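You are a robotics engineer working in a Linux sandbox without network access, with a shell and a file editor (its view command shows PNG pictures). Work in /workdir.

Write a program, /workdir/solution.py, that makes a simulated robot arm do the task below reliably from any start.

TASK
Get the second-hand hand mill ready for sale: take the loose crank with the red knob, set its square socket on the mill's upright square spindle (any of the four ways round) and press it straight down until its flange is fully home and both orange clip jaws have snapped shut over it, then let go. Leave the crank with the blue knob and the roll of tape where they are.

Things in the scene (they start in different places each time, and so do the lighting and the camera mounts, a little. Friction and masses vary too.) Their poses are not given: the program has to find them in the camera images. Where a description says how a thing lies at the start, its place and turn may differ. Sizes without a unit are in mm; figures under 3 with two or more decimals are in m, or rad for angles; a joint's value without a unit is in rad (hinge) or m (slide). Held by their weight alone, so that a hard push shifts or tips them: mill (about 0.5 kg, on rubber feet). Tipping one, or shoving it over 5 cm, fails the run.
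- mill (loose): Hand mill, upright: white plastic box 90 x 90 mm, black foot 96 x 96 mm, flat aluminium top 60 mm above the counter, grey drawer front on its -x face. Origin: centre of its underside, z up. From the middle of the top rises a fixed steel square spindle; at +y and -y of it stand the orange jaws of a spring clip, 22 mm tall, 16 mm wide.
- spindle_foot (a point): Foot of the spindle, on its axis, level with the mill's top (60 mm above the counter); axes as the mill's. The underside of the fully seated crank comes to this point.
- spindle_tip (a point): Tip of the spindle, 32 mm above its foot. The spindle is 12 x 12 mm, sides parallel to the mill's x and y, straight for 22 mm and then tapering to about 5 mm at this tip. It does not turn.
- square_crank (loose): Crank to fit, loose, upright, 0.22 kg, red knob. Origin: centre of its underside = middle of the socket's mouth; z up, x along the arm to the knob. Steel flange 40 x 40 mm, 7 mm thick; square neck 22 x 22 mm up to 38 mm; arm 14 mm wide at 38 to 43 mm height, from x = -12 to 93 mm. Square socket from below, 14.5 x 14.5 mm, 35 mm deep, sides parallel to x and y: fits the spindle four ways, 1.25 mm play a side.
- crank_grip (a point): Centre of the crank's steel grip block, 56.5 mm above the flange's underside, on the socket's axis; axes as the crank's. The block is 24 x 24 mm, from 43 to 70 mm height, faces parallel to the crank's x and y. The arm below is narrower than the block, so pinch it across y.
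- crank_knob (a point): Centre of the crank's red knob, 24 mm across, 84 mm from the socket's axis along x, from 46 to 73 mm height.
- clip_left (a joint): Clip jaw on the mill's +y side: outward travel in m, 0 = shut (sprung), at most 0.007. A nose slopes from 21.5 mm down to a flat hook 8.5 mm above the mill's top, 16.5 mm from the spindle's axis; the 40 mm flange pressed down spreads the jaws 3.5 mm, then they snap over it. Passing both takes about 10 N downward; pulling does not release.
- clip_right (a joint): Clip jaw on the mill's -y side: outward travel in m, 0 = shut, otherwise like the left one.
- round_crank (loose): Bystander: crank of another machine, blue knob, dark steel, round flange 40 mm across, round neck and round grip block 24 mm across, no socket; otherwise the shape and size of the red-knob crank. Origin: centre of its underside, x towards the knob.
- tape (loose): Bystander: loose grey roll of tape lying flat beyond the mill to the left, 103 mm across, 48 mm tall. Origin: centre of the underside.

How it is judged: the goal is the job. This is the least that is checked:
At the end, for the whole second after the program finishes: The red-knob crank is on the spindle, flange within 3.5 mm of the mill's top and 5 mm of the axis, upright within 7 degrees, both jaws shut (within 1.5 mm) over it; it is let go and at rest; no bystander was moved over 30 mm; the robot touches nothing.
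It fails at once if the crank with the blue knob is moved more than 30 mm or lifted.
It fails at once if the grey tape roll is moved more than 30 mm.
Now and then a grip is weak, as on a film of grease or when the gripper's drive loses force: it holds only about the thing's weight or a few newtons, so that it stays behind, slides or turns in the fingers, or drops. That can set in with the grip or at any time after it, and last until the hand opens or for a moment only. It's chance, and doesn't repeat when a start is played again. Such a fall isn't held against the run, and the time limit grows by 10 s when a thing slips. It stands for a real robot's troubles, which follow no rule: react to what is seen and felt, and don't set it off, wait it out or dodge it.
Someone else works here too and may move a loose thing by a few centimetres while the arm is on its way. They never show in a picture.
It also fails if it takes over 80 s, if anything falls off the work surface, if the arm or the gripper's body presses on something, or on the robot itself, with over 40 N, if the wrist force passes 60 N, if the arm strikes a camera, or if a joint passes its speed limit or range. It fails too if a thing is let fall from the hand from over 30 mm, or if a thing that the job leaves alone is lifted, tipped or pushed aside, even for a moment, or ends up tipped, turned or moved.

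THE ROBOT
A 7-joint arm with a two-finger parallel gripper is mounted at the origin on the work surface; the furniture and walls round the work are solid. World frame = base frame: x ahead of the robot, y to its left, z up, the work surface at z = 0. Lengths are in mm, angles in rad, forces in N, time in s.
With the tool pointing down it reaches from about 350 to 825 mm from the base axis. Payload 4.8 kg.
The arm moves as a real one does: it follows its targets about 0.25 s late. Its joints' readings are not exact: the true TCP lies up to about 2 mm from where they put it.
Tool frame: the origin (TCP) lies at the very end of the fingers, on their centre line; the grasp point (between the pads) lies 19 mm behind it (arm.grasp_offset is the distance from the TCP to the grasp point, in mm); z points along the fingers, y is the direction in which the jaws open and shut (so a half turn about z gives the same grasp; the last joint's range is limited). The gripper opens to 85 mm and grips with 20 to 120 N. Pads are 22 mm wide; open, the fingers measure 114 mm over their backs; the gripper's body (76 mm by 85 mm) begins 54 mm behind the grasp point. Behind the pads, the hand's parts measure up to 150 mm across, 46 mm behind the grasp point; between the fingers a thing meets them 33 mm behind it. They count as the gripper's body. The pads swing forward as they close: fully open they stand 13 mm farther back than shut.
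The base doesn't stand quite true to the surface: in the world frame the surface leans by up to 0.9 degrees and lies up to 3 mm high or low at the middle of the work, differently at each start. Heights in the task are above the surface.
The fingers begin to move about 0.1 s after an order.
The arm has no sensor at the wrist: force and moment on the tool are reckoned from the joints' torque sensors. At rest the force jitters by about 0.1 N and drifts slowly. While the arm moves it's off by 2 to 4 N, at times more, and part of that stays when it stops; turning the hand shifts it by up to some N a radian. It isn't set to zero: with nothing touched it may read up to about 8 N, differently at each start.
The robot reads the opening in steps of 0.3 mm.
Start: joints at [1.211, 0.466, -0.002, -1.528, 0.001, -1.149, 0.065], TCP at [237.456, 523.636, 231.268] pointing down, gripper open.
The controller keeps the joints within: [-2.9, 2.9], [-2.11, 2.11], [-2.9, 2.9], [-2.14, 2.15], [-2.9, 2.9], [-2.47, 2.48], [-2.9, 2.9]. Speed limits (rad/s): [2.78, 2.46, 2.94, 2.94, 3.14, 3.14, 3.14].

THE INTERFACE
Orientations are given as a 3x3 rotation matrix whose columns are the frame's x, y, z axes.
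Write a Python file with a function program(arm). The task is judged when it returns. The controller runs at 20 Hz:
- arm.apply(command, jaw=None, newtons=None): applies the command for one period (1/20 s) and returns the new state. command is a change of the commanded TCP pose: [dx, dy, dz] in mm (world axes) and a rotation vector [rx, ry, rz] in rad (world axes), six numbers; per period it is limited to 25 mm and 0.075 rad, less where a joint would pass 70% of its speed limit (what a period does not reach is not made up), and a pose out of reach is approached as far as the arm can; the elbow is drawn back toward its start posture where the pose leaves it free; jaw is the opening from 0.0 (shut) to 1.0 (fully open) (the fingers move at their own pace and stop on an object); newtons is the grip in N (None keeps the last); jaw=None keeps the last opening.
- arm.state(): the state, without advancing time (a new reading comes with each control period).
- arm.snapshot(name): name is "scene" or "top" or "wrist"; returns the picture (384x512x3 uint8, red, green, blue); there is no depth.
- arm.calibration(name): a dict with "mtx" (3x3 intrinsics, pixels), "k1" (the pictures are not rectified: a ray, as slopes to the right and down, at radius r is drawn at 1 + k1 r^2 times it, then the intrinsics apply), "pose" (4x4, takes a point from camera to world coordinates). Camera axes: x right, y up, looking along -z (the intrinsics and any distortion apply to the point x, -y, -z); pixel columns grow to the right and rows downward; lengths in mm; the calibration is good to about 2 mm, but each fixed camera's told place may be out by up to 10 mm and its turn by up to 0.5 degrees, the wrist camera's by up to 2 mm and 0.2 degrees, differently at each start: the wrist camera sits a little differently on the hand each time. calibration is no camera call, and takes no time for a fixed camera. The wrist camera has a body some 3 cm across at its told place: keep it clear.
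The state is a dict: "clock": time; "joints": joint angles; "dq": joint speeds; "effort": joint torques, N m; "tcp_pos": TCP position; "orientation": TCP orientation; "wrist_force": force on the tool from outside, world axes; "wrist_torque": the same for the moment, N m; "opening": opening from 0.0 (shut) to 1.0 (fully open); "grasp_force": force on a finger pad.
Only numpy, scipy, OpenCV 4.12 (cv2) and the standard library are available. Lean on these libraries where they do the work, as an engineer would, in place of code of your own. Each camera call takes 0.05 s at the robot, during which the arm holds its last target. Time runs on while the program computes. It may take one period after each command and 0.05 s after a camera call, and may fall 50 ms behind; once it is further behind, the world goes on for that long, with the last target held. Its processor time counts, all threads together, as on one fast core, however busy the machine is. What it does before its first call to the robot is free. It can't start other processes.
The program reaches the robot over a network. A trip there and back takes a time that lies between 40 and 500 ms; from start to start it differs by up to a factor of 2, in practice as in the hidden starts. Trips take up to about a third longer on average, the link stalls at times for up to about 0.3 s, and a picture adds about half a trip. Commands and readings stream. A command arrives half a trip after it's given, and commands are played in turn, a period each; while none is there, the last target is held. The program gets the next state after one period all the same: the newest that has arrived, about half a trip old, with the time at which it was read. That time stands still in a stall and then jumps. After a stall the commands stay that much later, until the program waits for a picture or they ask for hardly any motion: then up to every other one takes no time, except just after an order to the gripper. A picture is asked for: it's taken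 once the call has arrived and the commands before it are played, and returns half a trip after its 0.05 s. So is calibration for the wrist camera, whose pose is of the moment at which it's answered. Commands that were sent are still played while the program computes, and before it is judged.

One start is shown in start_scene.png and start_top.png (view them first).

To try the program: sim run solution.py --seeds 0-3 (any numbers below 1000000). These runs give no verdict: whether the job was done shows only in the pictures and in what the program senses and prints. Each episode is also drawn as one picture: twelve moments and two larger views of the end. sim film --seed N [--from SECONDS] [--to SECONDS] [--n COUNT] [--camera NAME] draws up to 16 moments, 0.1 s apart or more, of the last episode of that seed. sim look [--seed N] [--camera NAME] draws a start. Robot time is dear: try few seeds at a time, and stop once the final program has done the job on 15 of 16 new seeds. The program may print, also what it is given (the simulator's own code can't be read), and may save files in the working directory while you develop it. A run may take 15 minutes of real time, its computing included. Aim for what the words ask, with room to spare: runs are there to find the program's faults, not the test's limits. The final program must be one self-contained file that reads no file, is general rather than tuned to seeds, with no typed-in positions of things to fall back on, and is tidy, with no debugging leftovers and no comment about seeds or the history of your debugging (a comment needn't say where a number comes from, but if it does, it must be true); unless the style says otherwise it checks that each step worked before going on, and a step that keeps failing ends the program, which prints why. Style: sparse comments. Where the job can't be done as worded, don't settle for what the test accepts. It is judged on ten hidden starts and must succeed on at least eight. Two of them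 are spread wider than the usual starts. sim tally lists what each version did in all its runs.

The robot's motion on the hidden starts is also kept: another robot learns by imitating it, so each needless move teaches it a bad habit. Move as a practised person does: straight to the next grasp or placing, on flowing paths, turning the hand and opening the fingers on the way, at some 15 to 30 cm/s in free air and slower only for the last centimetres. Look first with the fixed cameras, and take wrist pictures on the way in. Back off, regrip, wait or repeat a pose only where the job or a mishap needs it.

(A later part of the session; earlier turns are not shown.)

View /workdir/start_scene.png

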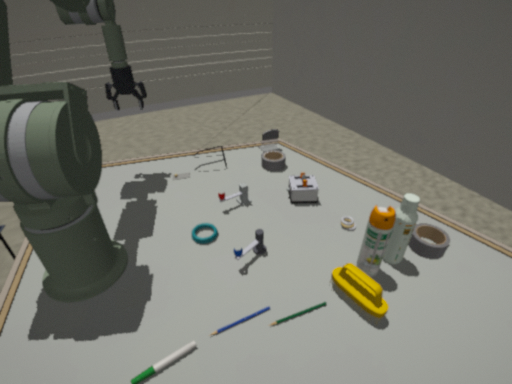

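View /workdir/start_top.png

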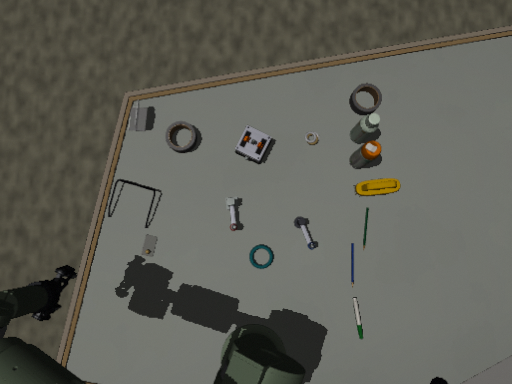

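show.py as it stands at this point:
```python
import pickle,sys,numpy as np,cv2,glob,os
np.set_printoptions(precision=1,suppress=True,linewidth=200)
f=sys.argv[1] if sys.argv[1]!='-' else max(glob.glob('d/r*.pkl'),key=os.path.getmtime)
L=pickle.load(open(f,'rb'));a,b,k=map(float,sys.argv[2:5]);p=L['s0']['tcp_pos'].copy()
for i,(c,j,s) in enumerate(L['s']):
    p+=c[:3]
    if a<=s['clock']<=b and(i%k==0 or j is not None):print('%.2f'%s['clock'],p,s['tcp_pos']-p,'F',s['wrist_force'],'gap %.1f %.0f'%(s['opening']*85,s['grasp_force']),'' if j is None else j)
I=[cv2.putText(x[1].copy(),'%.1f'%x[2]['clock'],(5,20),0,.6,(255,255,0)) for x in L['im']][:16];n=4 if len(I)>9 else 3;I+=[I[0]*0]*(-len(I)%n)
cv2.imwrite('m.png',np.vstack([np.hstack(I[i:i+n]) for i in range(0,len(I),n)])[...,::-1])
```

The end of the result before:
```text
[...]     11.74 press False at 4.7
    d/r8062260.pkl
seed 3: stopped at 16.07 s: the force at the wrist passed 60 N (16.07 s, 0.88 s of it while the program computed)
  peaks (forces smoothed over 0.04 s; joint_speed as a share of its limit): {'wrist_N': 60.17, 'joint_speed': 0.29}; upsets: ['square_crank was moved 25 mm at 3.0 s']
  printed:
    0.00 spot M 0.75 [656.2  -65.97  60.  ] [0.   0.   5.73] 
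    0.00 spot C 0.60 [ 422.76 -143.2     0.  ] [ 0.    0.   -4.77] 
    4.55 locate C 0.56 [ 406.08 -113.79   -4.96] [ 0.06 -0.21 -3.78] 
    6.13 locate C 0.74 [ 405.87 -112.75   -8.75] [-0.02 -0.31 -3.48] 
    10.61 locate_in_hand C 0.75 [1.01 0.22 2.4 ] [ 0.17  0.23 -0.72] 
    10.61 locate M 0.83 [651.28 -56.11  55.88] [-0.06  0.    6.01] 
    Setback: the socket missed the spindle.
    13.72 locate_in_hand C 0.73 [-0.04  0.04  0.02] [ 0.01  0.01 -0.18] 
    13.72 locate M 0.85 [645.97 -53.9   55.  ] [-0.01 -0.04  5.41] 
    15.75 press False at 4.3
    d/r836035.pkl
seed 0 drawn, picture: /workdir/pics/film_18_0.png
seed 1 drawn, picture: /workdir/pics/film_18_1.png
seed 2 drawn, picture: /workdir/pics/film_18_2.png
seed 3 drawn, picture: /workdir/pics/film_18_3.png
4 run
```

```bash
cd /workdir; python3 show.py d/r7663392.pkl 10.3 12 1; echo; python3 show.py d/r8062260.pkl 10.8 12 1; echo; python3 show.py d/r836035.pkl 9.7 17 1
```

View /workdir/m.png

```text
10.36 [676.9  24.  100.7] [ 0.1  0.1 13.5] F [ 4.5 -6.2 -3.5] gap 23.5 40 
10.40 [676.9  24.  100.5] [ 0.2  0.1 12.1] F [ 5.1 -4.  -2.2] gap 23.5 40 
10.45 [676.9  24.  100.3] [ 0.3  0.1 10.5] F [ 4.5 -4.6 -1.4] gap 23.5 40 
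10.50 [676.9  24.  100.1] [0.4 0.1 8.9] F [ 4.9 -3.8 -5.7] gap 23.5 40 
10.55 [676.9  24.   99.9] [0.4 0.2 7.2] F [ 4.4 -4.8 -5. ] gap 23.5 40 
10.61 [676.9  24.   99.7] [0.1 0.3 5.2] F [ 5.6 -4.4 -5.2] gap 23.5 40 
10.66 [676.9  24.   99.5] [-0.1  0.4  3.9] F [ 6.2 -5.1 -5.2] gap 23.5 40 
10.71 [676.9  24.   99.3] [-0.3  0.5  3. ] F [ 5.5 -4.5 -4.9] gap 23.5 40 
10.76 [676.9  24.   99.1] [-0.2  0.5  2.5] F [ 5.6 -3.5 -6.1] gap 23.5 40 
10.79 [676.9  24.   98.9] [-0.2  0.5  2.4] F [ 5.3 -4.3 -6.9] gap 23.2 40 
10.86 [676.9  24.   98.7] [-0.1  0.5  2.3] F [ 4.9 -4.2 -5.2] gap 23.2 40 
10.89 [676.9  24.   98.5] [-0.   0.5  2.4] F [ 4.7 -4.3 -5.1] gap 23.2 40 
10.96 [676.9  24.   98.3] [0.1 0.4 2.3] F [ 4.8 -4.2 -5.9] gap 23.2 40 
10.99 [676.9  24.   98.1] [0.1 0.4 2.4] F [ 4.8 -4.  -6.1] gap 23.2 40 
11.06 [676.9  24.   97.9] [0.1 0.4 2.3] F [ 5.  -4.7 -6. ] gap 23.2 40 
11.10 [676.9  24.   97.7] [0.2 0.3 2.4] F [ 4.7 -4.8 -6. ] gap 23.2 40 
11.16 [676.9  24.   97.5] [0.2 0.3 2.4] F [ 3.9 -4.8 -0.5] gap 23.2 41 
11.19 [676.9  24.   97.3] [0.3 0.3 2.6] F [ 3.4 -4.4  2.6] gap 23.2 41 
11.26 [676.9  24.   97.1] [0.4 0.2 2.7] F [ 1.8 -4.7  8.1] gap 23.2 42 
11.31 [677.3  24.2 100.3] [ 0.1 -0.1 -0.5] F [ 0.6 -4.1 12.3] gap 23.2 43 
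11.35 [677.3  24.2 100.3] [ 0.1 -0.1 -0.6] F [-0.4 -3.9 16.5] gap 23.2 43 0.7294117647058823
11.41 [677.3  24.2 100.3] [ 0.2 -0.1 -0.6] F [-1.5 -3.9 22.2] gap 23.5 44 
11.45 [677.3  24.2 100.3] [ 0.3 -0.2 -0.6] F [-2.5 -3.5 25.8] gap 23.5 45 
11.50 [677.3  24.2 100.3] [ 0.4 -0.2 -0.7] F [-3.3 -3.4 30. ] gap 23.5 45 
11.54 [677.3  24.2 100.3] [ 0.5 -0.3 -0.7] F [-3.5 -3.2 33.1] gap 23.5 46 
11.61 [677.3  24.2 100.3] [ 0.6 -0.3 -0.7] F [-4.6 -3.6 35.8] gap 23.5 46 
11.66 [677.3  24.2 100.3] [ 0.5 -0.1 -1.1] F [ 5.2 -3.5 -3.9] gap 29.2 0 
11.71 [677.3  24.2 101.3] [ 0.2  0.4 -2.4] F [ 5.4 -3.6 -4.8] gap 36.7 0 
11.76 [677.3  24.2 103.6] [ 0.2  0.8 -4.8] F [ 5.2 -3.9 -4.8] gap 43.9 0 
11.79 [677.3  24.2 107.2] [ 0.2  0.9 -8.4] F [ 5.9 -3.6 -5.2] gap 48.9 0 
11.84 [677.3  24.2 112.1] [  0.4   0.7 -13.3] F [ 5.7 -4.1 -5. ] gap 56.4 0 
11.91 [677.3  24.2 118.4] [  0.5   0.5 -19.6] F [ 5.9 -3.8 -5. ] gap 61.8 0 
11.95 [677.3  24.2 126. ] [  0.5   0.5 -27.3] F [ 6.2 -3.7 -5.3] gap 62.1 0 

10.85 [607.1  22.6 115.2] [ 0.3  0.4 15.8] F [-0.4 -2.4 -6.4] gap 23.2 39 
10.90 [607.1  22.6 113.3] [-0.   0.4 15.2] F [ 0.5 -2.1 -6.4] gap 23.2 39 
10.94 [607.1  22.6 111.3] [-0.1  0.3 15.2] F [ 0.2 -2.3 -6.9] gap 23.2 39 
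10.99 [607.1  22.6 109.4] [-0.1  0.3 15.2] F [ 0.7 -2.8 -6.5] gap 23.2 39 
11.05 [607.1  22.6 107.4] [-0.   0.3 15. ] F [ 0.3 -2.  -6.4] gap 23.2 39 
11.09 [607.1  22.6 105.5] [ 0.1  0.4 15.6] F [ 1.  -0.7 -5.7] gap 23.2 39 
11.15 [607.1  22.6 103.5] [ 0.3  0.5 15.6] F [ 0.2 -0.9 -6.3] gap 23.2 39 
11.18 [607.1  22.6 101.6] [ 0.3  0.5 16.5] F [ 0.3 -1.2 -5.5] gap 23.2 39 
11.23 [607.1  22.6  99.6] [ 0.5  0.5 16.7] F [ 0.1  0.1 -3.8] gap 23.2 39 
11.29 [607.1  22.6  98.4] [ 0.6  0.6 15.9] F [ 0.3 -0.4 -1. ] gap 23.2 40 
11.34 [607.1  22.6  98.2] [ 0.6  0.5 14.2] F [ 0.2 -1.1 -0.8] gap 23.2 40 
11.38 [607.1  22.6  98. ] [ 0.7  0.4 12.8] F [-1.1 -0.9  8.4] gap 23.2 41 
11.44 [607.1  22.6  97.8] [ 0.7  0.4 10.6] F [-0.5 -1.5 -4. ] gap 23.2 40 
11.49 [607.1  22.6  97.6] [0.5 0.4 8.6] F [ 0.4 -1.4 -4.8] gap 23.2 40 
11.53 [607.1  22.6  97.4] [0.3 0.4 7.4] F [ 0.9 -0.3 -5.4] gap 23.2 40 
11.59 [607.1  22.6  97.2] [0.  0.6 5. ] F [ 1.3  1.5 -5.5] gap 23.2 40 
11.64 [607.1  22.6  97. ] [-0.2  0.6  3.6] F [ 1.   1.3 -6.3] gap 23.2 40 
11.70 [607.1  22.6  96.8] [0.2 0.3 3.3] F [-2.9  3.4 44. ] gap 23.2 46 
11.74 [607.2  22.8 100.5] [ 0.1 -0.1 -0.5] F [-5.9  5.2 45.8] gap 23.2 47 
11.80 [607.2  22.8 100.5] [ 0.3 -0.1 -0.6] F [-8.5  3.2 48.8] gap 23.2 47 0.7294117647058823
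11.84 [607.2  22.8 100.5] [ 0.5 -0.2 -0.6] F [-9.3  3.  51.7] gap 23.2 48 
11.89 [607.2  22.8 100.5] [ 0.8 -0.3 -0.6] F [-10.1   1.7  51.9] gap 23.2 48 

9.71 [656.1 -66.  157.2] [-73.9 -11.3  23.7] F [ 0.7 -1.9 -1.1] gap 23.5 40 
9.75 [656.2 -66.  156. ] [-63.4  -9.3  24. ] F [ 1.4 -1.5 -1.9] gap 23.5 40 
9.80 [656.2 -66.  156. ] [-51.4  -7.   22.4] F [ 1.5 -1.1 -1.6] gap 23.5 40 
9.83 [656.2 -66.  156. ] [-44.   -5.7  21.1] F [ 0.9 -0.8 -1.9] gap 23.5 40 
9.89 [656.2 -66.  156. ] [-32.5  -3.5  18.1] F [ 1.9 -1.6 -1.2] gap 23.5 40 
9.94 [656.2 -66.  156. ] [-24.2  -1.9  15.1] F [ 1.8 -0.7 -0.2] gap 23.5 40 
9.99 [656.2 -66.  156. ] [-17.6  -0.6  11.8] F [ 1.9 -0.6 -1.3] gap 23.5 40 
10.03 [656.2 -66.  156. ] [-13.4   0.1   9.1] F [ 1.8  0.2 -2.5] gap 23.5 40 
10.11 [656.2 -66.  156. ] [-8.4  0.7  4.8] F [ 1.8 -0.5 -2.5] gap 23.5 40 
10.16 [656.2 -66.  156. ] [-6.3  0.8  3. ] F [ 1.9 -1.3 -1.4] gap 23.5 40 
10.19 [656.2 -66.  156. ] [-5.2  0.8  2.2] F [ 1.4 -1.2 -2. ] gap 23.5 40 
10.25 [656.2 -66.  156. ] [-3.7  0.7  1.9] F [ 0.8 -2.  -2.7] gap 23.5 40 
10.98 [655.7 -65.2 155.6] [ 1.  -0.4  1. ] F [ 0.5 -0.9 -2.2] gap 23.5 40 
11.03 [654.7 -63.6 154.9] [ 2.  -1.9  1.8] F [ 0.4 -0.9 -2.2] gap 23.5 40 
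11.08 [653.8 -62.1 154. ] [ 2.9 -3.4  2.6] F [ 0.7 -0.9 -2.5] gap 23.5 40 
11.08 [652.8 -60.6 153.1] [ 3.9 -4.9  3.5] F [ 0.7 -0.9 -2.5] gap 23.5 40 
11.18 [651.9 -59.2 152.1] [ 4.8 -6.3  4.6] F [ 0.6 -0.8 -2.2] gap 23.5 40 
11.22 [651.1 -57.9 150.9] [ 5.6 -7.7  5.8] F [ 0.4 -1.  -2.3] gap 23.5 40 
11.28 [650.4 -56.8 149.4] [ 6.3 -8.7  7.3] F [ 0.4 -1.1 -2.6] gap 23.5 40 
11.33 [650.1 -56.3 147.5] [ 7.4 -9.   9.4] F [ 1.2 -0.9 -2.8] gap 23.5 40 
11.38 [650.1 -56.3 145.5] [ 7.6 -8.8 11.4] F [ 0.9 -0.8 -2.4] gap 23.5 40 
11.42 [650.1 -56.3 143.5] [ 7.3 -8.5 13.2] F [ 1.  -1.2 -2.6] gap 23.5 40 
11.48 [650.1 -56.3 141.5] [ 6.  -8.  14.4] F [ 0.7 -0.9 -3.2] gap 23.5 40 
11.53 [650.1 -56.3 139.5] [ 4.9 -7.7 15.7] F [ 1.8 -1.  -2.8] gap 23.5 40 
11.58 [650.1 -56.3 137.5] [ 3.5 -7.3 16.6] F [ 1.5 -1.2 -2.2] gap 23.5 40 
11.62 [650.1 -56.3 135.6] [ 2.6 -6.7 17.9] F [ 1.6 -0.6 -2.1] gap 23.5 40 
11.68 [650.1 -56.3 133.6] [ 1.8 -5.6 18.9] F [ 1.6 -1.7 -2.1] gap 23.5 40 
11.73 [650.1 -56.3 131.6] [ 1.2 -4.  19.5] F [ 1.5 -1.9 -2.3] gap 23.5 40 
11.79 [650.1 -56.3 129.6] [ 0.9 -2.4 19.8] F [ 1.6 -2.  -2. ] gap 23.5 40 
11.82 [650.1 -56.3 127.6] [ 0.9 -1.7 20.8] F [ 1.5 -2.  -2.1] gap 23.5 40 
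11.88 [650.1 -56.3 125.6] [ 1.  -0.9 21.5] F [ 1.8 -1.7 -2.1] gap 23.5 40 
11.93 [650.1 -56.3 123.6] [ 1.2 -0.2 22.2] F [ 2.5 -0.7 -2. ] gap 23.5 40 
11.98 [650.1 -56.3 121.7] [ 1.5  0.4 23.1] F [ 2.4 -1.2 -1.8] gap 23.5 40 
12.00 [650.1 -56.3 119.7] [ 1.6  0.6 24.6] F [ 2.  -1.  -1.7] gap 23.5 40 
12.07 [650.1 -56.3 117.7] [ 1.8  1.5 24.1] F [ 1.9 -2.  -1.7] gap 23.5 40 
12.14 [650.1 -56.3 115.7] [ 1.7  2.4 22.8] F [ 2.1 -0.6 -2. ] gap 23.5 40 
12.19 [650.1 -56.3 113.7] [ 1.4  3.  21.9] F [ 2.2 -1.2 -1.1] gap 23.5 40 
12.22 [650.1 -56.3 111.7] [ 1.2  3.4 21.8] F [ 1.2 -1.  -1.3] gap 23.5 40 
12.27 [650.1 -56.3 109.7] [ 0.9  3.5 21.3] F [ 2.5 -1.1 -1. ] gap 23.5 40 
12.33 [650.1 -56.3 107.8] [ 0.4  3.1 19.5] F [ 2.5 -1.2 -1.8] gap 23.5 40 
12.39 [650.1 -56.3 105.8] [ 0.2  2.4 18.6] F [ 2.7 -1.3 -0.2] gap 23.5 40 
12.44 [650.1 -56.3 103.8] [ 0.1  1.8 18.5] F [ 2.8 -1.2 -0.2] gap 23.5 40 
12.49 [650.1 -56.3 101.8] [ 0.1  1.3 18.7] F [ 0.2  2.1 11.5] gap 23.5 42 
12.54 [650.2 -55.7 116.2] [0.2 0.1 2.6] F [0.8 0.2 2.6] gap 23.5 41 
12.59 [650.3 -55.1 130.5] [  0.2  -0.8 -13.4] F [ 2.2  0.  -2.2] gap 23.5 40 
12.62 [650.3 -55.1 131.3] [  0.2  -0.9 -15.2] F [ 2.4 -0.3 -2.3] gap 23.5 40 
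12.69 [650.3 -55.1 133.3] [  0.2  -0.9 -19.9] F [ 1.  -2.7  0.4] gap 23.5 40 
12.73 [650.3 -55.1 136.5] [  0.3  -1.1 -24.6] F [ 1.3 -3.6  0.5] gap 23.5 40 
12.77 [650.3 -55.1 140.9] [  0.3  -1.1 -30.3] F [ 1.1 -2.   3.4] gap 23.5 41 
12.84 [650.3 -55.1 145.1] [ -0.1  -1.  -37. ] F [ 1.7 -0.9  3.9] gap 23.5 41 
12.86 [650.3 -55.2 148.1] [ -0.2  -0.8 -40.3] F [ 1.2 -1.3  4.9] gap 23.5 41 
12.94 [650.2 -55.8 149.7] [ -1.3   0.1 -41.1] F [ 6.8 -1.6 -1.4] gap 23.5 40 
12.97 [650.1 -56.3 149.5] [ -2.7   0.9 -40.1] F [ 5.3 -2.1 -3.3] gap 23.5 40 
12.99 [650.1 -56.3 149.5] [ -4.1   1.2 -38.9] F [ 3.7 -1.1 -3.1] gap 23.5 40 
13.08 [650.1 -56.3 149.5] [ -5.9   1.9 -31. ] F [ 0.7 -0.4 -4.7] gap 23.5 40 
13.13 [650.1 -56.3 149.5] [ -4.7   2.  -24.7] F [ 1.  -1.6 -3.5] gap 23.5 40 
13.17 [650.1 -56.3 149.5] [ -3.4   2.  -20.2] F [ 0.8 -0.3 -2.9] gap 23.5 40 
13.22 [650.1 -56.3 149.5] [ -1.2   1.8 -12.5] F [ 1.7 -1.6 -2.5] gap 23.5 40 
13.26 [650.1 -56.3 149.5] [-0.1  1.7 -8.6] F [ 0.9 -1.7 -3.4] gap 23.5 40 
13.32 [650.1 -56.3 149.5] [ 1.3  1.4 -2.7] F [ 1.5  0.2 -3.1] gap 23.5 40 
13.82 [649.4 -56.  148.9] [1.1 0.1 1.2] F [ 2.5 -0.3 -3.2] gap 23.5 40 
13.86 [648.  -55.4 147.7] [ 2.5 -0.5  2.5] F [ 2.6 -0.3 -3.3] gap 23.5 40 
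13.92 [646.7 -54.9 146.3] [ 3.8 -1.   3.9] F [ 2.5 -0.  -3.2] gap 23.5 40 
13.97 [645.6 -54.5 144.7] [ 4.9 -1.4  5.5] F [ 2.6 -0.1 -3.3] gap 23.5 40 
14.02 [644.9 -54.2 142.8] [ 5.6 -1.7  7.3] F [ 2.7 -0.  -3.2] gap 23.5 40 
14.06 [644.8 -54.2 140.8] [ 5.7 -1.7  9.3] F [ 2.3 -0.1 -3.1] gap 23.5 40 
14.12 [644.8 -54.2 138.8] [ 5.7 -1.7 11.3] F [ 2.6  0.1 -3.3] gap 23.5 40 
14.16 [644.8 -54.2 136.8] [ 5.7 -1.7 13.3] F [ 2.4  0.2 -3.1] gap 23.5 40 
14.21 [644.8 -54.2 134.8] [ 5.7 -1.7 15.3] F [ 2.4  0.  -3.1] gap 23.5 40 
14.27 [644.8 -54.2 132.8] [ 5.5 -1.7 17.1] F [ 1.8  0.  -2.8] gap 23.5 40 
14.32 [644.8 -54.2 130.9] [ 5.3 -1.7 17.7] F [ 2.7 -0.3 -2.2] gap 23.5 40 
14.37 [644.8 -54.2 128.9] [ 4.4 -1.6 18. ] F [ 3.1 -1.  -2.1] gap 23.5 40 
14.40 [644.8 -54.2 126.9] [ 3.2 -1.6 18.5] F [ 2.7 -1.7 -2.3] gap 23.5 40 
14.47 [644.8 -54.2 124.9] [ 1.2 -1.5 17.8] F [ 2.  -0.9 -1.8] gap 23.5 40 
14.52 [644.8 -54.2 122.9] [ 0.5 -1.5 18.4] F [ 1.3 -0.4 -1.9] gap 23.5 40 
14.56 [644.8 -54.2 120.9] [ 0.4 -1.4 19.5] F [ 1.1 -0.6 -2.2] gap 23.5 40 
14.62 [644.8 -54.2 118.9] [ 0.8 -1.4 20.5] F [ 0.8 -0.9 -2. ] gap 23.5 40 
14.67 [644.8 -54.2 116.9] [ 1.3 -1.1 21.8] F [ 0.6 -0.  -2.1] gap 23.5 40 
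14.72 [644.8 -54.2 114.9] [ 1.7 -0.6 22.9] F [ 0.1 -0.3 -1.5] gap 23.5 40 
14.78 [644.8 -54.2 112.9] [ 1.9 -0.  23.1] F [ 0.6 -0.7 -1.7] gap 23.5 40 
14.82 [644.8 -54.2 110.9] [ 1.9 -0.  23.3] F [ 1.1 -1.7 -1.5] gap 23.5 40 
14.85 [644.8 -54.2 108.9] [ 1.7  0.  23.6] F [ 1.6 -1.4 -0.6] gap 23.5 40 
14.93 [644.8 -54.2 106.9] [ 1.1  0.4 21.1] F [ 1.5 -1.2 -1.5] gap 23.5 40 
14.97 [644.8 -54.2 104.9] [ 0.7  0.6 20. ] F [ 0.7 -0.7 -1.3] gap 23.5 40 
15.00 [644.8 -54.2 102.9] [ 0.5  0.7 20.5] F [ 1.1 -1.3 -1.9] gap 23.5 40 
15.07 [644.8 -54.2 100.9] [ 0.1  1.  18.7] F [ 1.3 -3.6 -1.3] gap 23.5 40 
15.12 [644.8 -54.2  98.9] [ 0.   1.  18.3] F [ 2.2 -4.2 -1.5] gap 23.5 40 
15.15 [644.8 -54.2  96.9] [ 0.   1.  18.9] F [ 2.6 -4.4 -0.2] gap 23.5 40 
15.22 [644.8 -54.2  95.6] [ 0.1  1.2 17.7] F [ 2.3 -4.8  1.6] gap 23.5 40 
15.25 [644.8 -54.2  95.4] [ 0.2  1.3 16.8] F [ 2.2 -4.2  2.2] gap 23.5 40 
15.32 [644.8 -54.2  95.2] [ 0.5  1.6 14.7] F [ 1.9 -5.5  4.5] gap 23.5 41 
15.36 [644.8 -54.2  95. ] [ 0.6  1.6 13.8] F [ 1.9 -4.6  4.7] gap 23.5 41 
15.40 [644.8 -54.2  94.8] [ 0.7  1.5 12.7] F [ 1.  -4.1 13.7] gap 23.5 42 
15.46 [644.8 -54.2  94.6] [ 0.8  1.5 10.8] F [ 2.2 -3.4 -0. ] gap 23.5 40 
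15.53 [644.8 -54.2  94.4] [0.7 1.5 8.3] F [ 2.9 -3.8  0.1] gap 23.5 40 
15.56 [644.8 -54.2  94.2] [0.4 1.5 7. ] F [ 2.9 -3.9 -0. ] gap 23.5 40 
15.60 [644.8 -54.2  94. ] [0.1 1.2 5.6] F [ 2.  -1.2  0.1] gap 23.5 40 
15.63 [644.8 -54.2  93.8] [-0.1  1.1  4.6] F [ 3.3 -1.1 -0.8] gap 23.5 40 
15.70 [644.8 -54.2  93.6] [-0.4  0.9  3.4] F [-2.4  0.7 38.3] gap 23.5 45 
15.75 [644.5 -53.3  97.4] [ 0.  -0.2 -0.6] F [-4.4  6.5 55. ] gap 23.5 48 
15.82 [644.5 -53.3  97.4] [ 0.2 -0.2 -0.6] F [-6.8  3.3 57.5] gap 23.5 48 0.7294117647058823
15.87 [644.5 -53.3  97.4] [ 0.6 -0.3 -0.6] F [-7.   3.3 56. ] gap 23.5 48 
15.93 [644.5 -53.3  97.4] [ 1.  -0.5 -0.6] F [-7.5  2.8 57.6] gap 23.5 48 
15.97 [644.5 -53.3  97.4] [ 1.1 -0.5 -0.6] F [-8.1  2.6 58.8] gap 23.5 48
```

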